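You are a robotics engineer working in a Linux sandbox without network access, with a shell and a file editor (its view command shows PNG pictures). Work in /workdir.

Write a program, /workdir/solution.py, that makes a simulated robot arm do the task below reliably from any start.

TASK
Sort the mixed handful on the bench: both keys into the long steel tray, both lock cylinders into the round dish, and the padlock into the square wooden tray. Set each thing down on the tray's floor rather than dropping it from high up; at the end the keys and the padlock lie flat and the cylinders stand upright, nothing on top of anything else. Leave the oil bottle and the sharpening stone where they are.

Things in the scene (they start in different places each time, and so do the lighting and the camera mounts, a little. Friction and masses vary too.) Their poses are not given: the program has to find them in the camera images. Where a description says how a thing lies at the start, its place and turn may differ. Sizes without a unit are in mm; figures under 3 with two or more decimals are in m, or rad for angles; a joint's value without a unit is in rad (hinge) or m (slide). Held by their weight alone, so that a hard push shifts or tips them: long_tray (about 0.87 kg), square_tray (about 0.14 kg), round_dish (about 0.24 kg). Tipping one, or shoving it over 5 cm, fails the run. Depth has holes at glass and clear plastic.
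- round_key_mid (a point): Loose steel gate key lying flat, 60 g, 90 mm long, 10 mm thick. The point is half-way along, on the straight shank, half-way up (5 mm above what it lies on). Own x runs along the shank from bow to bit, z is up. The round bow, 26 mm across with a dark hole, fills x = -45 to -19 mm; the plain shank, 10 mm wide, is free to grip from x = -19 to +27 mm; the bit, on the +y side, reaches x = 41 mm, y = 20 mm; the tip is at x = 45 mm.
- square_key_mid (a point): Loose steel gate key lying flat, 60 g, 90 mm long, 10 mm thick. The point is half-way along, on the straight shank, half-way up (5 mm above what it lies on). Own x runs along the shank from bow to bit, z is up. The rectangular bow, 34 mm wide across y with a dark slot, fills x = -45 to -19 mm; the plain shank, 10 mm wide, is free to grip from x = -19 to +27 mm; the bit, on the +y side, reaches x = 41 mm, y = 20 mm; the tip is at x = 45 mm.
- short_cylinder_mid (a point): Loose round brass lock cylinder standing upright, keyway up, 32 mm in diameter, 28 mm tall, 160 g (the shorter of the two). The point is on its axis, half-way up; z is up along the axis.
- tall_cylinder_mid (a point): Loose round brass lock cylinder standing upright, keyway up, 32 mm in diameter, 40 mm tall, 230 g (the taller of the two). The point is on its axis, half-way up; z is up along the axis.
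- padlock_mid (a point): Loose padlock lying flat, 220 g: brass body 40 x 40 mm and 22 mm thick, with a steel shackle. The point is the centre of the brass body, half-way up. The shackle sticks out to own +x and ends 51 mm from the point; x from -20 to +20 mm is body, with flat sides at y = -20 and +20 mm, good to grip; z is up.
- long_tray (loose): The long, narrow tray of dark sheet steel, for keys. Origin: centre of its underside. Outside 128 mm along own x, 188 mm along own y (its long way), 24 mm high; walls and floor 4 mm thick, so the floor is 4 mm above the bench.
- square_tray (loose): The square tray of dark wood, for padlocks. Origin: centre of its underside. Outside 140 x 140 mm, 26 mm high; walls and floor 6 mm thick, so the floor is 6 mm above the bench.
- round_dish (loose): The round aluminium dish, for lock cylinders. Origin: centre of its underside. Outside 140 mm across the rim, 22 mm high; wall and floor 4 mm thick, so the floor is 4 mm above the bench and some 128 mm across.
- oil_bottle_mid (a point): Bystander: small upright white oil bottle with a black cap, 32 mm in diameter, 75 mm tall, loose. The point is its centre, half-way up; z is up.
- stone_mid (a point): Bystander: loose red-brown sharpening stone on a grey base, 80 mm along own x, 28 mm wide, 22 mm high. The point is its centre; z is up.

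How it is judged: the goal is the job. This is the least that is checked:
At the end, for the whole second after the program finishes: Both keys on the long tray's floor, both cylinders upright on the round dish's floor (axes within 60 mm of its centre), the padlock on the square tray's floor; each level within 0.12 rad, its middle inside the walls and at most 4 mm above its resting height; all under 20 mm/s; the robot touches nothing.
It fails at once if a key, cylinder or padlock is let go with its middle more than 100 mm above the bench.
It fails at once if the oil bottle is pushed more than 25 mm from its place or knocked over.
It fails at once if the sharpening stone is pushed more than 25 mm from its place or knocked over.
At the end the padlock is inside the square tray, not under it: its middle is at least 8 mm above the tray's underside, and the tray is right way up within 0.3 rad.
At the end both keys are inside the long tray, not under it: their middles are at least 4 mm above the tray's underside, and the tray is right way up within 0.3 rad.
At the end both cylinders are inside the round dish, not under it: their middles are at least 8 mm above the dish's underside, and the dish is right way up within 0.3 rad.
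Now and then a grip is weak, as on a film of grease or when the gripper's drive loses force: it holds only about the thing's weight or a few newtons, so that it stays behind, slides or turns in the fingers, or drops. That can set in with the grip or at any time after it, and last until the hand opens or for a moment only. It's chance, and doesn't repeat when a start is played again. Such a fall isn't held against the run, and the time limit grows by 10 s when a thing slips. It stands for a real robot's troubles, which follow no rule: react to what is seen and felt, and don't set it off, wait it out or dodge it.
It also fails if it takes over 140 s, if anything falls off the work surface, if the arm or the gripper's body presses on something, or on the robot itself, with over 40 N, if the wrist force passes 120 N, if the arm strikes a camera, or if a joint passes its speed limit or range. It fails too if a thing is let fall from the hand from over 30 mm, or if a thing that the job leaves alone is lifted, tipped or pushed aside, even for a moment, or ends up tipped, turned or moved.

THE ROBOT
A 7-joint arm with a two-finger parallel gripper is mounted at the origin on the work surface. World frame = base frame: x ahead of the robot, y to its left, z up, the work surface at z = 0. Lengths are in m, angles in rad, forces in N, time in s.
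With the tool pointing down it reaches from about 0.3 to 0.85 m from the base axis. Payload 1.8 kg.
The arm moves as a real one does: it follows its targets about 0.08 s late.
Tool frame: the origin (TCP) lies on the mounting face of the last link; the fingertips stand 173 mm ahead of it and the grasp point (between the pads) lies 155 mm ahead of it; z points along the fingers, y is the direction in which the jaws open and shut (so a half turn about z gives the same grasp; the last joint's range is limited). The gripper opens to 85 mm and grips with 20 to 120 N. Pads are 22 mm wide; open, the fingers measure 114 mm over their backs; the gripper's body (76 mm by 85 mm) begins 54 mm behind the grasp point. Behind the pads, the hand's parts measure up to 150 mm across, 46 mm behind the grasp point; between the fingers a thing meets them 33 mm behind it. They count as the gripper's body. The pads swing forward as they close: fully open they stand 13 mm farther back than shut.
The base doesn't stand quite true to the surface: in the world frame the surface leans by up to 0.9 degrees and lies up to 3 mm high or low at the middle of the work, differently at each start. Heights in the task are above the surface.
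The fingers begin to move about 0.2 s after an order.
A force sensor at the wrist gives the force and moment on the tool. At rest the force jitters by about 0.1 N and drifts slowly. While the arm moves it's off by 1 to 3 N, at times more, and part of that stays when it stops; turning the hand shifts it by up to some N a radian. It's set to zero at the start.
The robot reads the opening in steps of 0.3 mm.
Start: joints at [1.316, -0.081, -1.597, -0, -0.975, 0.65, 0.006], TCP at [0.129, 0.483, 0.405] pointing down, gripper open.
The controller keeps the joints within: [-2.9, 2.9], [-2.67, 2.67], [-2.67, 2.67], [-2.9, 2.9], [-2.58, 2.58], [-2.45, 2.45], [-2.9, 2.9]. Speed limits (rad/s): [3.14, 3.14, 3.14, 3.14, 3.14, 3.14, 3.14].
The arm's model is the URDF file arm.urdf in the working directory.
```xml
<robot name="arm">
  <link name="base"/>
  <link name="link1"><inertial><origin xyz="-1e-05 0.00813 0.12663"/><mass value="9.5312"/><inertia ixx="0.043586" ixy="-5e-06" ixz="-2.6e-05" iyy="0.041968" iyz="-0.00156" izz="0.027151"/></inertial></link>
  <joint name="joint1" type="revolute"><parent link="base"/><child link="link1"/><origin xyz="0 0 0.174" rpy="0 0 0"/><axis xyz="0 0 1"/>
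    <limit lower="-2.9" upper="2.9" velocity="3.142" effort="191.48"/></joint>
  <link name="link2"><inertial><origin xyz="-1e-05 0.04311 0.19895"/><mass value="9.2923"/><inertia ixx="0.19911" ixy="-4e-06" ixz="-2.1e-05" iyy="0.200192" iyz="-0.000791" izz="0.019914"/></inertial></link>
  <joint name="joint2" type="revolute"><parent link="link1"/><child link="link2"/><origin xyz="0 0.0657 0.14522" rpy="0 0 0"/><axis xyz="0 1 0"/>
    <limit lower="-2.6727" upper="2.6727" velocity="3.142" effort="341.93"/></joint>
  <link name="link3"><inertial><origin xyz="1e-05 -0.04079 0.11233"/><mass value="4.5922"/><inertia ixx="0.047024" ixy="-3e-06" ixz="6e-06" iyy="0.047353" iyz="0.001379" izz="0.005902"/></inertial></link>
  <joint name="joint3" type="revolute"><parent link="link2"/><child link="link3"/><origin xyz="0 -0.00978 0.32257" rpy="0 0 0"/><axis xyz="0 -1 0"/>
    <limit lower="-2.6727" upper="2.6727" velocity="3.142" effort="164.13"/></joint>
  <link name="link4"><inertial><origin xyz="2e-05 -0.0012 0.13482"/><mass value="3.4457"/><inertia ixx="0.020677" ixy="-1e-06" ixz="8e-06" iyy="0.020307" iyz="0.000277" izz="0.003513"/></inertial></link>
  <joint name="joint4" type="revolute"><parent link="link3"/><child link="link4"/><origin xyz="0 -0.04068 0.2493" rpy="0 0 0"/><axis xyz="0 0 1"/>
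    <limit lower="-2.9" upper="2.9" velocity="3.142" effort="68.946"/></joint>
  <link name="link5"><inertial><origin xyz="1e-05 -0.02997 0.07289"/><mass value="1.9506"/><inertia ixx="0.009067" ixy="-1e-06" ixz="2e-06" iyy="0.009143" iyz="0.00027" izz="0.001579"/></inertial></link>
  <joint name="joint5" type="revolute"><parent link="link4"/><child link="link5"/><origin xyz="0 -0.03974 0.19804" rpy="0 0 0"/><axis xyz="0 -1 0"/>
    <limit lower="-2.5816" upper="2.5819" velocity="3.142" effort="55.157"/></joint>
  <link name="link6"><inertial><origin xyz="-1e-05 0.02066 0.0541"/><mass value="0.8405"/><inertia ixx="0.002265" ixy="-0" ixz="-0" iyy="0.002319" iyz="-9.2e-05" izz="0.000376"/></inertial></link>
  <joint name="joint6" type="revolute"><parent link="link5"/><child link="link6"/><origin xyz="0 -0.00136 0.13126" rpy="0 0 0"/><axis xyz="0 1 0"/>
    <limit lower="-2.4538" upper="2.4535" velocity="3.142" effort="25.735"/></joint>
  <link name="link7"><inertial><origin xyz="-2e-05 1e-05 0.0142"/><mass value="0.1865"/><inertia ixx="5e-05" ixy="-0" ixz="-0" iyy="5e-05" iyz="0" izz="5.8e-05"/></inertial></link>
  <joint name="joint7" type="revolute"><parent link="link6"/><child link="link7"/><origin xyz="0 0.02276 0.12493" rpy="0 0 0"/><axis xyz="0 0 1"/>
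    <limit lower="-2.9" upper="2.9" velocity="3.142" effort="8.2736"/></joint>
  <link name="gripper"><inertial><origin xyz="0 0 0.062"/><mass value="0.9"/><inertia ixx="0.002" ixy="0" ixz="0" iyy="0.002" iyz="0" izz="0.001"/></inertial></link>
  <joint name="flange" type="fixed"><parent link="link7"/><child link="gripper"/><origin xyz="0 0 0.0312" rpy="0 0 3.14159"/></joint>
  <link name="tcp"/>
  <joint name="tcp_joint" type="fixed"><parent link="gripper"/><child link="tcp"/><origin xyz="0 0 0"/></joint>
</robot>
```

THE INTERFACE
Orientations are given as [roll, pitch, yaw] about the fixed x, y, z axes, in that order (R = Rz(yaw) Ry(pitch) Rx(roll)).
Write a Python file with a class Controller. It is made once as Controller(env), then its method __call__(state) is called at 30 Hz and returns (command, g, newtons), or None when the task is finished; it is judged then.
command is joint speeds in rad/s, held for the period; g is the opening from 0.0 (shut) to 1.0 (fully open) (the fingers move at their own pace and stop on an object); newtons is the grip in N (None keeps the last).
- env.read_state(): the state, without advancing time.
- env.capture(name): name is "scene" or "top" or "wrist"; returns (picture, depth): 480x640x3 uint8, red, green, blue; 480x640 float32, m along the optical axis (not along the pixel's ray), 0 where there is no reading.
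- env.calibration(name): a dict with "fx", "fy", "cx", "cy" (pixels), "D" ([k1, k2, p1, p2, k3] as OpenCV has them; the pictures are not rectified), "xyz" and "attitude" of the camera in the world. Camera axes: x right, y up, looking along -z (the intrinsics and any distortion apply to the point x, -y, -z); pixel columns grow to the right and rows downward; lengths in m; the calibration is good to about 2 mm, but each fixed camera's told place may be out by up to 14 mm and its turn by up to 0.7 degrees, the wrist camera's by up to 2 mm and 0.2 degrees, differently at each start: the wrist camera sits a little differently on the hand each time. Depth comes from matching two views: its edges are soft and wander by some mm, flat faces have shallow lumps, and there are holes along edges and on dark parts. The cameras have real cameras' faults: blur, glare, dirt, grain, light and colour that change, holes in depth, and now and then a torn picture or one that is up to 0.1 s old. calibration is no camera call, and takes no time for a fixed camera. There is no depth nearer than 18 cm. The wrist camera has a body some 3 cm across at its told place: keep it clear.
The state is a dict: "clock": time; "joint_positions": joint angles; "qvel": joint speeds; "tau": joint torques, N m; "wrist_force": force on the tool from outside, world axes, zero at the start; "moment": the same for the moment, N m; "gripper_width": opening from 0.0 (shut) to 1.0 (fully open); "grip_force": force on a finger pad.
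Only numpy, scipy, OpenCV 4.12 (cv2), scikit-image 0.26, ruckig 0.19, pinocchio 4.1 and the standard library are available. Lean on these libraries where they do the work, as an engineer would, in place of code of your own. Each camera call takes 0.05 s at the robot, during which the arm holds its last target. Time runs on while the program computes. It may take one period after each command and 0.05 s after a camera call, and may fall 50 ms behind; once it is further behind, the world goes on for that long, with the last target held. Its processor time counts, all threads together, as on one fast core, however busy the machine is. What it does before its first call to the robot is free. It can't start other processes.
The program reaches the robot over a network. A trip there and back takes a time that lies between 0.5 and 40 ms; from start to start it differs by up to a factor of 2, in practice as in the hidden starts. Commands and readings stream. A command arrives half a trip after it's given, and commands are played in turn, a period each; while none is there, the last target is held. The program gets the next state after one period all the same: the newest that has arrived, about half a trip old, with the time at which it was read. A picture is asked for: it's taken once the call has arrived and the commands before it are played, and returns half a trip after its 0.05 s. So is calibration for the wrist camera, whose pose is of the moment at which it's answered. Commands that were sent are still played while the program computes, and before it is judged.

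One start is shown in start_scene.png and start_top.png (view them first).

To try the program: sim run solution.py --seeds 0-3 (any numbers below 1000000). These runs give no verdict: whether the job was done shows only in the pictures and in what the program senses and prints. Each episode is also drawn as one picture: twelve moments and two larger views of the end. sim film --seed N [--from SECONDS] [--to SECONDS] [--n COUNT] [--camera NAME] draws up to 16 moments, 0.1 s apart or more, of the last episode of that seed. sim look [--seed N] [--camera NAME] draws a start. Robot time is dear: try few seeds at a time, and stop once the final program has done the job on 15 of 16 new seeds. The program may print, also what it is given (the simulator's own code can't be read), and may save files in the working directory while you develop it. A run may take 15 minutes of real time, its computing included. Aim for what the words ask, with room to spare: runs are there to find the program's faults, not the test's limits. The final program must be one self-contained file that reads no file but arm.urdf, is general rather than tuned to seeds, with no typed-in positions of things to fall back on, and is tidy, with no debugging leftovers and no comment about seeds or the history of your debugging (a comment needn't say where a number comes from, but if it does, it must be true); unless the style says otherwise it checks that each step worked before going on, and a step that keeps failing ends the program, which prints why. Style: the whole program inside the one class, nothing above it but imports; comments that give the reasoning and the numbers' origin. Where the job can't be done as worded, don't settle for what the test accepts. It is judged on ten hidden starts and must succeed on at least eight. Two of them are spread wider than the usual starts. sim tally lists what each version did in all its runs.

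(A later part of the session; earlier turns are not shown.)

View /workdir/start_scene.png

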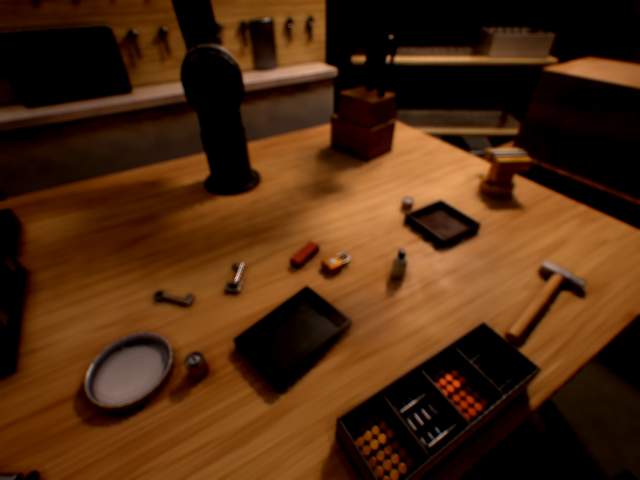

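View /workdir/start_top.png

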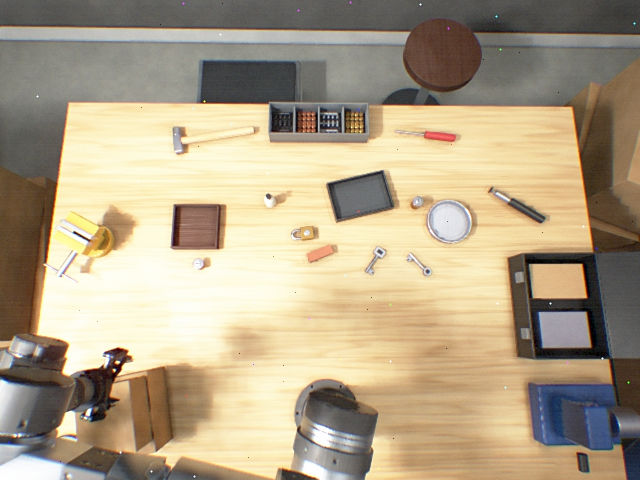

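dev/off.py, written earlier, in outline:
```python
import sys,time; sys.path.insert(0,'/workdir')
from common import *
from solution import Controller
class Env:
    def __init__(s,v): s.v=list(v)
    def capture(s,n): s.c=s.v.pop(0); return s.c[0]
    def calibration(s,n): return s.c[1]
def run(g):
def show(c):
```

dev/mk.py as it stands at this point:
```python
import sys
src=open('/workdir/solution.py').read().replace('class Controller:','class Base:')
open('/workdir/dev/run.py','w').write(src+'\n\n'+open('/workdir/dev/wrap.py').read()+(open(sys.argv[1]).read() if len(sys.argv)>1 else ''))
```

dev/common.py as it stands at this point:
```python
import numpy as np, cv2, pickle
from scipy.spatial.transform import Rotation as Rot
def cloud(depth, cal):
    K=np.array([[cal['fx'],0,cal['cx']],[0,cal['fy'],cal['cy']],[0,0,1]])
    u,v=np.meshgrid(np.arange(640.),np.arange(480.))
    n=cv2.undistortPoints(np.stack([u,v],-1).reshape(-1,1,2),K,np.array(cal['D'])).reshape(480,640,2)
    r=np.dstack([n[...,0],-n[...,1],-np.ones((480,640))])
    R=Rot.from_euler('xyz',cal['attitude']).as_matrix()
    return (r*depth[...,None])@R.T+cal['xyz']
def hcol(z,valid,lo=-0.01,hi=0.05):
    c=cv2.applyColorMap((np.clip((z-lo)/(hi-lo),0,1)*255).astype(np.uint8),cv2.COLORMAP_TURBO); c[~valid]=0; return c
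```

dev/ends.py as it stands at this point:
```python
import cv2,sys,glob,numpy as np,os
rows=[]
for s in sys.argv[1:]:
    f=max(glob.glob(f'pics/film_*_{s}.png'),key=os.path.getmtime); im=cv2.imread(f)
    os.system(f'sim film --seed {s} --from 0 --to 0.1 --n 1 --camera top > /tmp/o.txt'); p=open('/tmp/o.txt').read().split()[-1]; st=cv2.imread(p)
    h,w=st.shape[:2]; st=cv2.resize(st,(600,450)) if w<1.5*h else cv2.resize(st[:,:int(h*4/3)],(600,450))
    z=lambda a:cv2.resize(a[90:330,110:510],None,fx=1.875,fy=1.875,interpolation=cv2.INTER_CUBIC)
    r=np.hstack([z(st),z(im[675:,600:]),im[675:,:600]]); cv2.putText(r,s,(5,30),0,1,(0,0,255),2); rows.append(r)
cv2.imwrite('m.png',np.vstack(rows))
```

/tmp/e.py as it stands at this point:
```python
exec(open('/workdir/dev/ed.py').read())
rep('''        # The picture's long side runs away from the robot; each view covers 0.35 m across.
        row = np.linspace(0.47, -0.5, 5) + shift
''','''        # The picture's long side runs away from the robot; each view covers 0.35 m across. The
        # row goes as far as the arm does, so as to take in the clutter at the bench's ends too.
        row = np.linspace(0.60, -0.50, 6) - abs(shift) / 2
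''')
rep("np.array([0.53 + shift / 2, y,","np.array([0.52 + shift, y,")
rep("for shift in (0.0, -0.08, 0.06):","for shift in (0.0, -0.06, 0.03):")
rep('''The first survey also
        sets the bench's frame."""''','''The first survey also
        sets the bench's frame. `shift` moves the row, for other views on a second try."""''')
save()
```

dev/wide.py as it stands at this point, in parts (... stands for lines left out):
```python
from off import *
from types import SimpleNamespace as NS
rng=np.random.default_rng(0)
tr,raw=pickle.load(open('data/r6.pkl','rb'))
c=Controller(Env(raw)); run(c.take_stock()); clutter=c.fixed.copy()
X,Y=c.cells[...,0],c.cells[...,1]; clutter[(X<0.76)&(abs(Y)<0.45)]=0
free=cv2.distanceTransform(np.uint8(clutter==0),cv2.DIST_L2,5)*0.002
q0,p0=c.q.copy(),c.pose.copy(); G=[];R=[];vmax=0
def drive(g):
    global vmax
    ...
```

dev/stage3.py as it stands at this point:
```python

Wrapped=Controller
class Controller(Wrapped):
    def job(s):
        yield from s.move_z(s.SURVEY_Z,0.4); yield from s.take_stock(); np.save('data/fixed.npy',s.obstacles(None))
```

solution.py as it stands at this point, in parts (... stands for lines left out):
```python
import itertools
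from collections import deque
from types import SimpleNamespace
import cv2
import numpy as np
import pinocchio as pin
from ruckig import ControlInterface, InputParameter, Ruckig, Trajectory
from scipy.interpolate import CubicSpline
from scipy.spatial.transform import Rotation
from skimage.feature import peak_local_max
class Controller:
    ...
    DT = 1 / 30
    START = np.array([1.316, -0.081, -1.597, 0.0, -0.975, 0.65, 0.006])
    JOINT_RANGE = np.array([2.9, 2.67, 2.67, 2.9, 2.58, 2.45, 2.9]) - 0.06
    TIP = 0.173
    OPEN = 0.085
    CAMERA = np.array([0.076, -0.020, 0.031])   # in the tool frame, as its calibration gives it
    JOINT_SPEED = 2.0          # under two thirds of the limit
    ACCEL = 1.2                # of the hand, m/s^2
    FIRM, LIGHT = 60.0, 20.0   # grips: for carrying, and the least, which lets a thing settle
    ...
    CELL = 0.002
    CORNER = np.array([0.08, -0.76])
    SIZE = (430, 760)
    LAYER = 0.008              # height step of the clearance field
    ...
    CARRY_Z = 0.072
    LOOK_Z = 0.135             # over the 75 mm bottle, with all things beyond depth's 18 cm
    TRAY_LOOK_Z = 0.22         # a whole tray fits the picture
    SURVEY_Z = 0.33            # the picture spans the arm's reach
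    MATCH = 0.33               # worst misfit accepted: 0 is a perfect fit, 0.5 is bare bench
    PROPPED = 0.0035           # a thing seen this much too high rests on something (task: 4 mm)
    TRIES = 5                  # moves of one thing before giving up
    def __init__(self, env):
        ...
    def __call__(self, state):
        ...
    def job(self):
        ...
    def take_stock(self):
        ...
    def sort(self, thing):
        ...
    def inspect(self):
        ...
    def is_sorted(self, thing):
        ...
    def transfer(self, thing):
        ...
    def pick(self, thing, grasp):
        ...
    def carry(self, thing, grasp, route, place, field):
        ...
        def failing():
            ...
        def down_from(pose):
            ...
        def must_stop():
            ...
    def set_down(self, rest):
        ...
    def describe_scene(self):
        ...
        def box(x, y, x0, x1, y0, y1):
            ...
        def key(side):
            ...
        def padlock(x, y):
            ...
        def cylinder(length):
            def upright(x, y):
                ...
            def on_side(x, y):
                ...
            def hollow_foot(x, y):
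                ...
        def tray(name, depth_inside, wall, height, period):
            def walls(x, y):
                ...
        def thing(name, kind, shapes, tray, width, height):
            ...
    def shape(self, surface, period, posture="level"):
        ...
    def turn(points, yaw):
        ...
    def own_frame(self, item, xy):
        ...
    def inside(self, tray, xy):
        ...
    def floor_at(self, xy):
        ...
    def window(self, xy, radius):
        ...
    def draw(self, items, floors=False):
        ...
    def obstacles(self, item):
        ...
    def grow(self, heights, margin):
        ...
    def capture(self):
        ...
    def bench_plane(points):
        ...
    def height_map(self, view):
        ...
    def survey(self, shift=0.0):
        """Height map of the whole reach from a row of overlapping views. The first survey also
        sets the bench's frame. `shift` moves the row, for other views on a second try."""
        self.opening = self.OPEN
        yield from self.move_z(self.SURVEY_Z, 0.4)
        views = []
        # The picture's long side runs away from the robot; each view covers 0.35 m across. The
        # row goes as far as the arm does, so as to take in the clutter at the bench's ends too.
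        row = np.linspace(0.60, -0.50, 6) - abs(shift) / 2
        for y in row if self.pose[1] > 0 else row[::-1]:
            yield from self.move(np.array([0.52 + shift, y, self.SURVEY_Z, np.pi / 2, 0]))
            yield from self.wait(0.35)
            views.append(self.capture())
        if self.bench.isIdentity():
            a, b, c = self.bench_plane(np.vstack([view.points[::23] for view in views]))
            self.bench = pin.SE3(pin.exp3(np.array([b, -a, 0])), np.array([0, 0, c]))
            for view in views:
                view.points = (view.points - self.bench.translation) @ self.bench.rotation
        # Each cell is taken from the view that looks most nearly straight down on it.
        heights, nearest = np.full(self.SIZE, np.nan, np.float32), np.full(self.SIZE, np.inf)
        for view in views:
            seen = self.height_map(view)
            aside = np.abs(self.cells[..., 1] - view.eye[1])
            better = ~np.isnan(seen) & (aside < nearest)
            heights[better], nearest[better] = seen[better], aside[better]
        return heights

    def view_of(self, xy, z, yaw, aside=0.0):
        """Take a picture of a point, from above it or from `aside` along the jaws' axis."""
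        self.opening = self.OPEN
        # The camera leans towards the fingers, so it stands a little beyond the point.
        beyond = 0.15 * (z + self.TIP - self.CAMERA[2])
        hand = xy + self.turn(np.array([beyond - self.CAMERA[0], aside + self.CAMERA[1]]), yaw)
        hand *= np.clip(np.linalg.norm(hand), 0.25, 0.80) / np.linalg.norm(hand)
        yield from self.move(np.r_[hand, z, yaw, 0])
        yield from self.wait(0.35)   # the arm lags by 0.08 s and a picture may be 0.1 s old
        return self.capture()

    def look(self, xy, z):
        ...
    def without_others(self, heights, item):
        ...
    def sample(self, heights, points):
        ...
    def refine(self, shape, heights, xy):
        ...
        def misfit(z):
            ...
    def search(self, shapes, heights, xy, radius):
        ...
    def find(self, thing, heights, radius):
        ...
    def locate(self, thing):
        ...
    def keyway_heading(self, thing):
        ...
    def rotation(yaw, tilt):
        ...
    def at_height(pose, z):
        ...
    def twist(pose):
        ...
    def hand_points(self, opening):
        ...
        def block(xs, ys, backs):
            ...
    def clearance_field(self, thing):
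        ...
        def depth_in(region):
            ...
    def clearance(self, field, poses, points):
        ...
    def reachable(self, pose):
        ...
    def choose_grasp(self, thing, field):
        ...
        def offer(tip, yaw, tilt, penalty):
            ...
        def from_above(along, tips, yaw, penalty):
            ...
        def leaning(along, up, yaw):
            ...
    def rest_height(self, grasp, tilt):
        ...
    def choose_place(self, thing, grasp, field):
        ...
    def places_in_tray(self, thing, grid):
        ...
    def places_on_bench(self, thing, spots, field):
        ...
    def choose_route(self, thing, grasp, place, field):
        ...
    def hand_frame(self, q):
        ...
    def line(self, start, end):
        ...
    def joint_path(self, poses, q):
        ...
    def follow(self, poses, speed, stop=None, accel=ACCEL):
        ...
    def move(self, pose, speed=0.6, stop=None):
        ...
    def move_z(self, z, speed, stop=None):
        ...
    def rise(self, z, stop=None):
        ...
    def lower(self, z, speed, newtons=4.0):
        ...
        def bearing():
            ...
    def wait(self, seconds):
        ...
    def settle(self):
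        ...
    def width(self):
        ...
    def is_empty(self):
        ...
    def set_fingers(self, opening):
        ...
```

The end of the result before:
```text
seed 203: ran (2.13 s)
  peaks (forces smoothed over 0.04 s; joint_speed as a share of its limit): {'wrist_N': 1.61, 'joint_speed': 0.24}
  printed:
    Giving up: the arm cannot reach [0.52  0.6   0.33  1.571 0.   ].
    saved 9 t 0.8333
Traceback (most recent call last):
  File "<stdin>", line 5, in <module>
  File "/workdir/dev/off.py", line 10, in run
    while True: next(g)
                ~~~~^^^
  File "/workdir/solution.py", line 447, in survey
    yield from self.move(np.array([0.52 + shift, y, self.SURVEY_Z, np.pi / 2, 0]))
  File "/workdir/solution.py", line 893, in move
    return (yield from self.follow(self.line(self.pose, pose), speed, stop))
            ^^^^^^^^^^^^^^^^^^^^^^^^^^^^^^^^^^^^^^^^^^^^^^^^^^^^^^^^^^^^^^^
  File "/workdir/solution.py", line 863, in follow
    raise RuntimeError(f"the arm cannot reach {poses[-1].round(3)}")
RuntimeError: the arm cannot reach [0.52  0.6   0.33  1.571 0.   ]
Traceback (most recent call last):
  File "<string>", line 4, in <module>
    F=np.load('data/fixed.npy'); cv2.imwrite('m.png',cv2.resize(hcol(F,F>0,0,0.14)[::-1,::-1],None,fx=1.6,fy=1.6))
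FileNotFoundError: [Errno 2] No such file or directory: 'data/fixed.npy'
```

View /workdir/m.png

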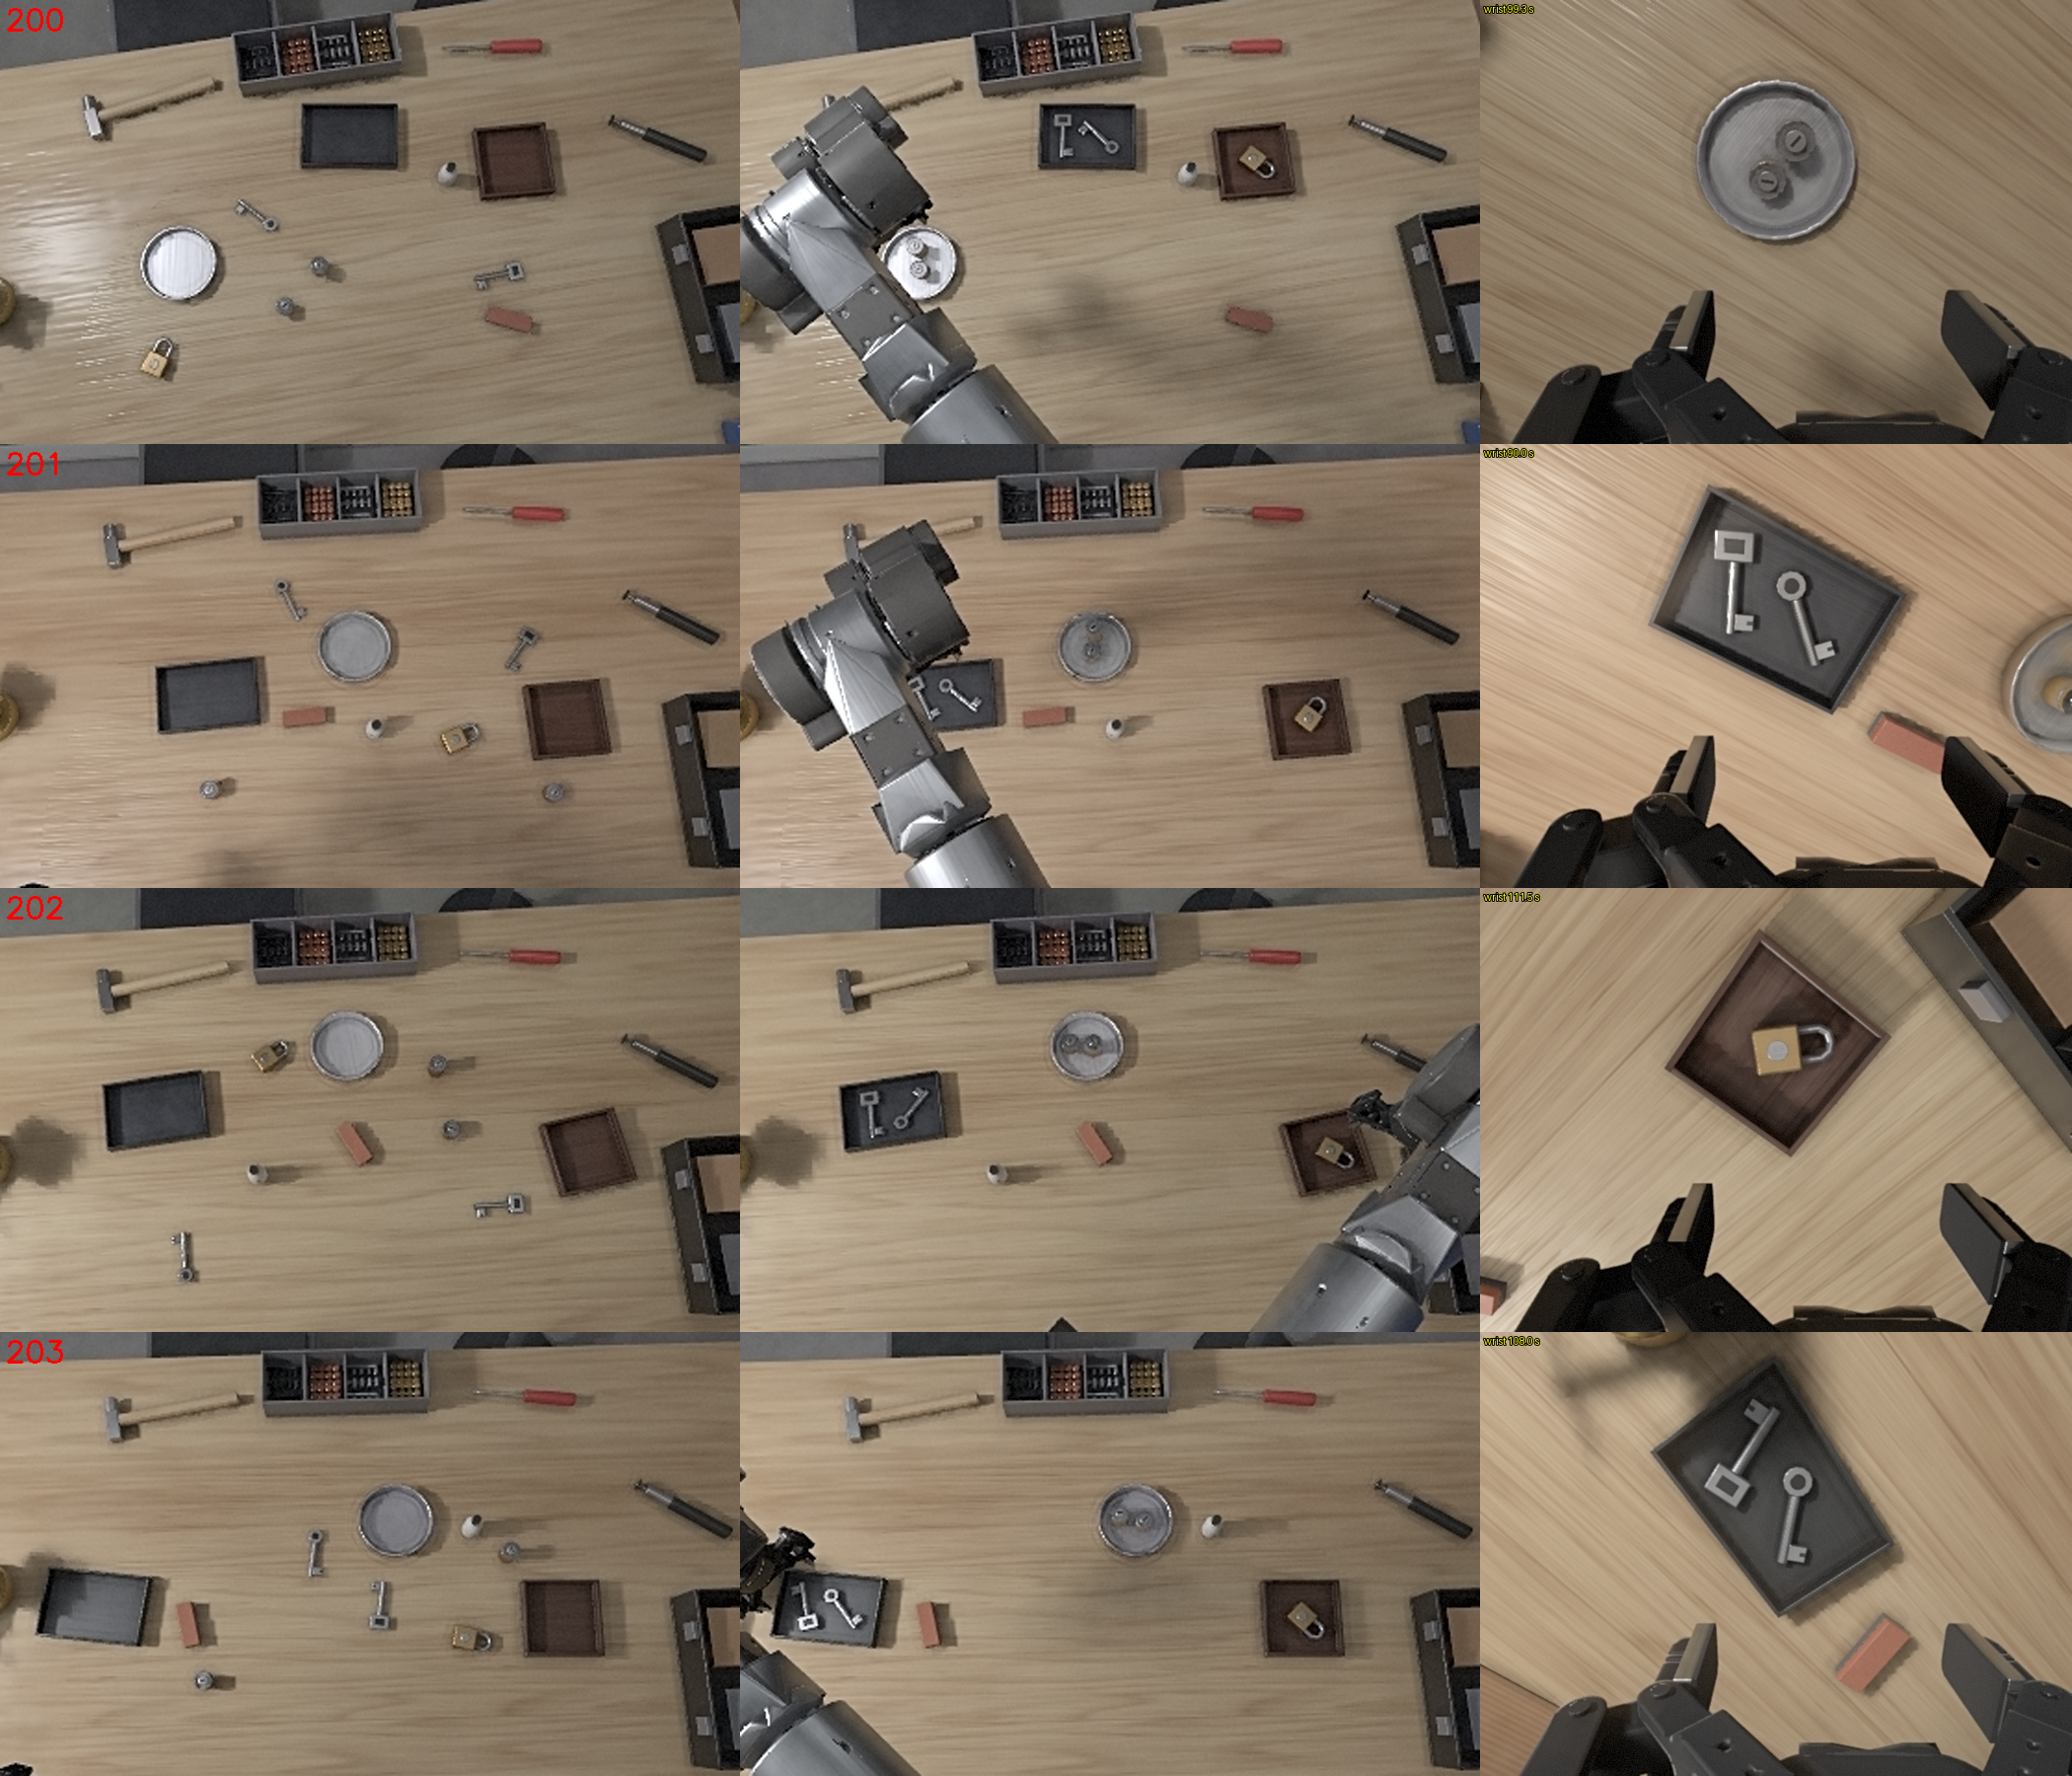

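```bash
cd /workdir; cat > /tmp/e.py <<'E'
exec(open('/workdir/dev/ed.py').read())
rep('''            yield from self.move(np.array([0.52 + shift, y, self.SURVEY_Z, np.pi / 2, 0]))
            yield from self.wait(0.35)
            views.append(self.capture())
''','''            hand = np.array([0.53 + shift, y])
            views.append((yield from self.view_from(hand, self.SURVEY_Z, np.pi / 2)))
''')
rep("np.linspace(0.60, -0.50, 6) - abs(shift) / 2","np.linspace(0.65, -0.50, 6) - abs(shift) / 2")
rep('''        self.opening = self.OPEN
        yield from self.move_z(self.SURVEY_Z, 0.4)
        views = []
''','''        views = []
''')
block("    def view_of(","    def look(",'''    def view_from(self, hand, z, yaw):
        """Take a picture with the hand as near to a place as the arm reaches at that height, and
        the fingers open out of the way."""
        self.opening = self.OPEN
        reach = np.linalg.norm(hand)
        hand = hand * np.clip(reach, 0.25, 0.84 - 0.28 * z) / reach
        yield from self.move(np.r_[hand, z, yaw, 0])
        yield from self.wait(0.35)   # the arm lags by 0.08 s and a picture may be 0.1 s old
        return self.capture()

    def view_of(self, xy, z, yaw, aside=0.0):
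        """Take a picture of a point, from above it or from `aside` along the jaws' axis."""
        # The camera leans towards the fingers, so it stands a little beyond the point.
        beyond = 0.15 * (z + self.TIP - self.CAMERA[2])
        hand = xy + self.turn(np.array([beyond - self.CAMERA[0], aside + self.CAMERA[1]]), yaw)
        return (yield from self.view_from(hand, z, yaw))

''')
rep("        # row goes as far as the arm does, so as to take in the clutter at the bench's ends too.","        # row is long enough to take in the clutter at the bench's ends too.")
rep("(0.0, -0.06, 0.03)","(0.0, -0.06, 0.06)")
save()
E
python3 /tmp/e.py; cat > dev/reach2.py <<'E'
from off import *
import pinocchio as pin
tr,raw=pickle.load(open('data/r6.pkl','rb'))
c=Controller(Env(raw[:6]*9))
for sh in (0,-0.06,0.06,0): run(c.survey(sh)); print(sh,c.pose.round(2),c.q.round(2))
c.bench=pin.SE3(pin.exp3(np.array([0,-0.016,0])),np.array([0,0,0.0]))
for z in (0.0,0.072,0.135,0.22,0.33):
    q=c.START*[0,1,1,1,1,1,1]
    for r in np.arange(0.5,0.95,0.005):
        p=c.joint_path([np.array([r,0,z,0,0])],q)
        if p is None: break
        q=p[0]
    print(z,round(r,3),0.84-0.28*z)
E
python3 dev/reach2.py && python3 dev/mk.py dev/stage3.py && sim run dev/run.py --seeds 203 | head -5; python3 -c "
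import sys; sys.path.insert(0,'dev')
from common import *
F=np.load('data/fixed.npy'); cv2.imwrite('m.png',cv2.resize(hcol(F,F>0,0,0.14)[::-1,::-1],None,fx=1.6,fy=1.6))"
```

```text
0 [ 0.53 -0.5   0.33  1.57  0.  ] [-0.75  0.63 -0.61 -0.   -0.84  1.06 -2.32]
-0.06 [0.45 0.6  0.33 1.57 0.  ] [ 0.92  0.74 -0.45  0.01 -0.85  1.1  -0.65]
0.06 [ 0.56 -0.5   0.33  1.57  0.  ] [-0.72  0.74 -0.46 -0.01 -0.85  1.1  -2.29]
0 [0.47 0.58 0.33 1.57 0.  ] [ 0.89  0.74 -0.45  0.01 -0.85  1.1  -0.68]
0.0 0.905 0.84
0.072 0.9 0.81984
0.135 0.885 0.8021999999999999
0.22 0.855 0.7784
0.33 0.79 0.7475999999999999
seed 203: ran (12.05 s, 1.07 s of it while the program computed)
  peaks (forces smoothed over 0.04 s; joint_speed as a share of its limit): {'wrist_N': 1.65, 'joint_speed': 0.34}
  printed:
       9.6 stock long tray [0.46 0.49] 0.18 | square tray [ 0.42 -0.36] 0.15 | round dish [ 0.61 -0.06] 0.21 | padlock [ 0.39 -0.18] 0.11 | tall cylinder [ 0.54 -0.27] 0.13 | short cylinder [0.32 0.29] 0.12 | first key [ 0.45 -0.03] 0.14 | second key [0.56 0.09] 0.19
    Done: all five things were seen resting in their trays.
```

View /workdir/m.png

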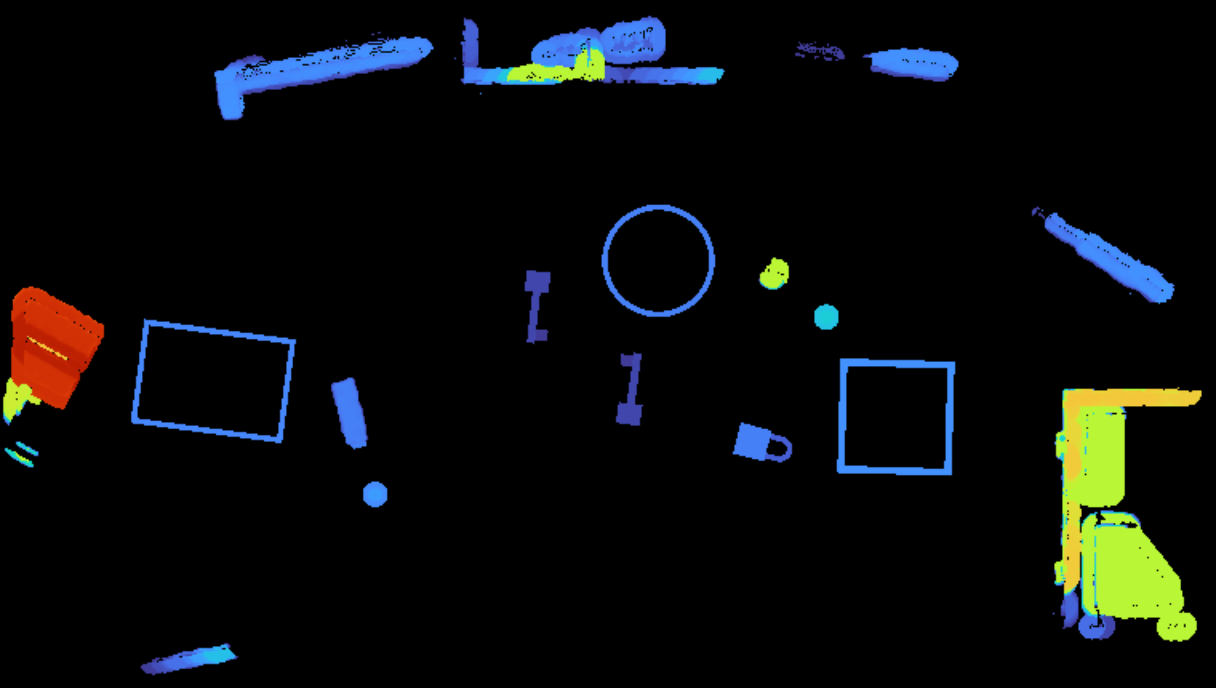

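```bash
cd /workdir; awk 'length>100{print FNR": "length}' solution.py; sim run solution.py --seeds 300-303 | grep -v drawn; python3 dev/ends.py 300 301 302 303; cp m.png ma.png; sim run solution.py --seeds 304-307 | grep -v drawn; python3 dev/ends.py 304 305 306 307; cp m.png mb.png
```

View /workdir/ma.png

View /workdir/mb.png

```text
seed 300: ran (103.82 s, 5.39 s of it while the program computed)
  peaks (forces smoothed over 0.04 s; joint_speed as a share of its limit): {'wrist_N': 20.84, 'joint_speed': 0.59}
  printed:
    34.5 s: the short cylinder shifted in the fingers; looking again.
    Done: all five things were seen resting in their trays.
seed 301: ran (93.37 s, 5.09 s of it while the program computed)
  peaks (forces smoothed over 0.04 s; joint_speed as a share of its limit): {'wrist_N': 20.98, 'joint_speed': 0.64}
  printed:
    Done: all five things were seen resting in their trays.
seed 302: ran (95.22 s, 5.12 s of it while the program computed)
  peaks (forces smoothed over 0.04 s; joint_speed as a share of its limit): {'wrist_N': 20.18, 'joint_speed': 0.64}
  printed:
    Done: all five things were seen resting in their trays.
seed 303: ran (102.52 s, 5.5 s of it while the program computed)
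  peaks (forces smoothed over 0.04 s; joint_speed as a share of its limit): {'wrist_N': 19.47, 'joint_speed': 0.64}
  printed:
    81.9 s: the short cylinder shifted in the fingers; looking again.
    Done: all five things were seen resting in their trays.
4 run
seed 304: ran (96.81 s, 5.2 s of it while the program computed)
  peaks (forces smoothed over 0.04 s; joint_speed as a share of its limit): {'wrist_N': 18.31, 'joint_speed': 0.64}
  printed:
    Done: all five things were seen resting in their trays.
seed 305: ran (91.46 s, 5.18 s of it while the program computed)
  peaks (forces smoothed over 0.04 s; joint_speed as a share of its limit): {'wrist_N': 19.61, 'joint_speed': 0.64}
  printed:
    Done: all five things were seen resting in their trays.
seed 306: ran (119.82 s, 6.76 s of it while the program computed)
  peaks (forces smoothed over 0.04 s; joint_speed as a share of its limit): {'wrist_N': 19.94, 'joint_speed': 0.63}
  printed:
    85.2 s: the second key shifted in the fingers; looking again.
    97.4 s: the second key shifted in the fingers; looking again.
    Done: all five things were seen resting in their trays.
seed 307: ran (91.86 s, 5.11 s of it while the program computed)
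  peaks (forces smoothed over 0.04 s; joint_speed as a share of its limit): {'wrist_N': 15.61, 'joint_speed': 0.64}
  printed:
    Done: all five things were seen resting in their trays.
4 run
```

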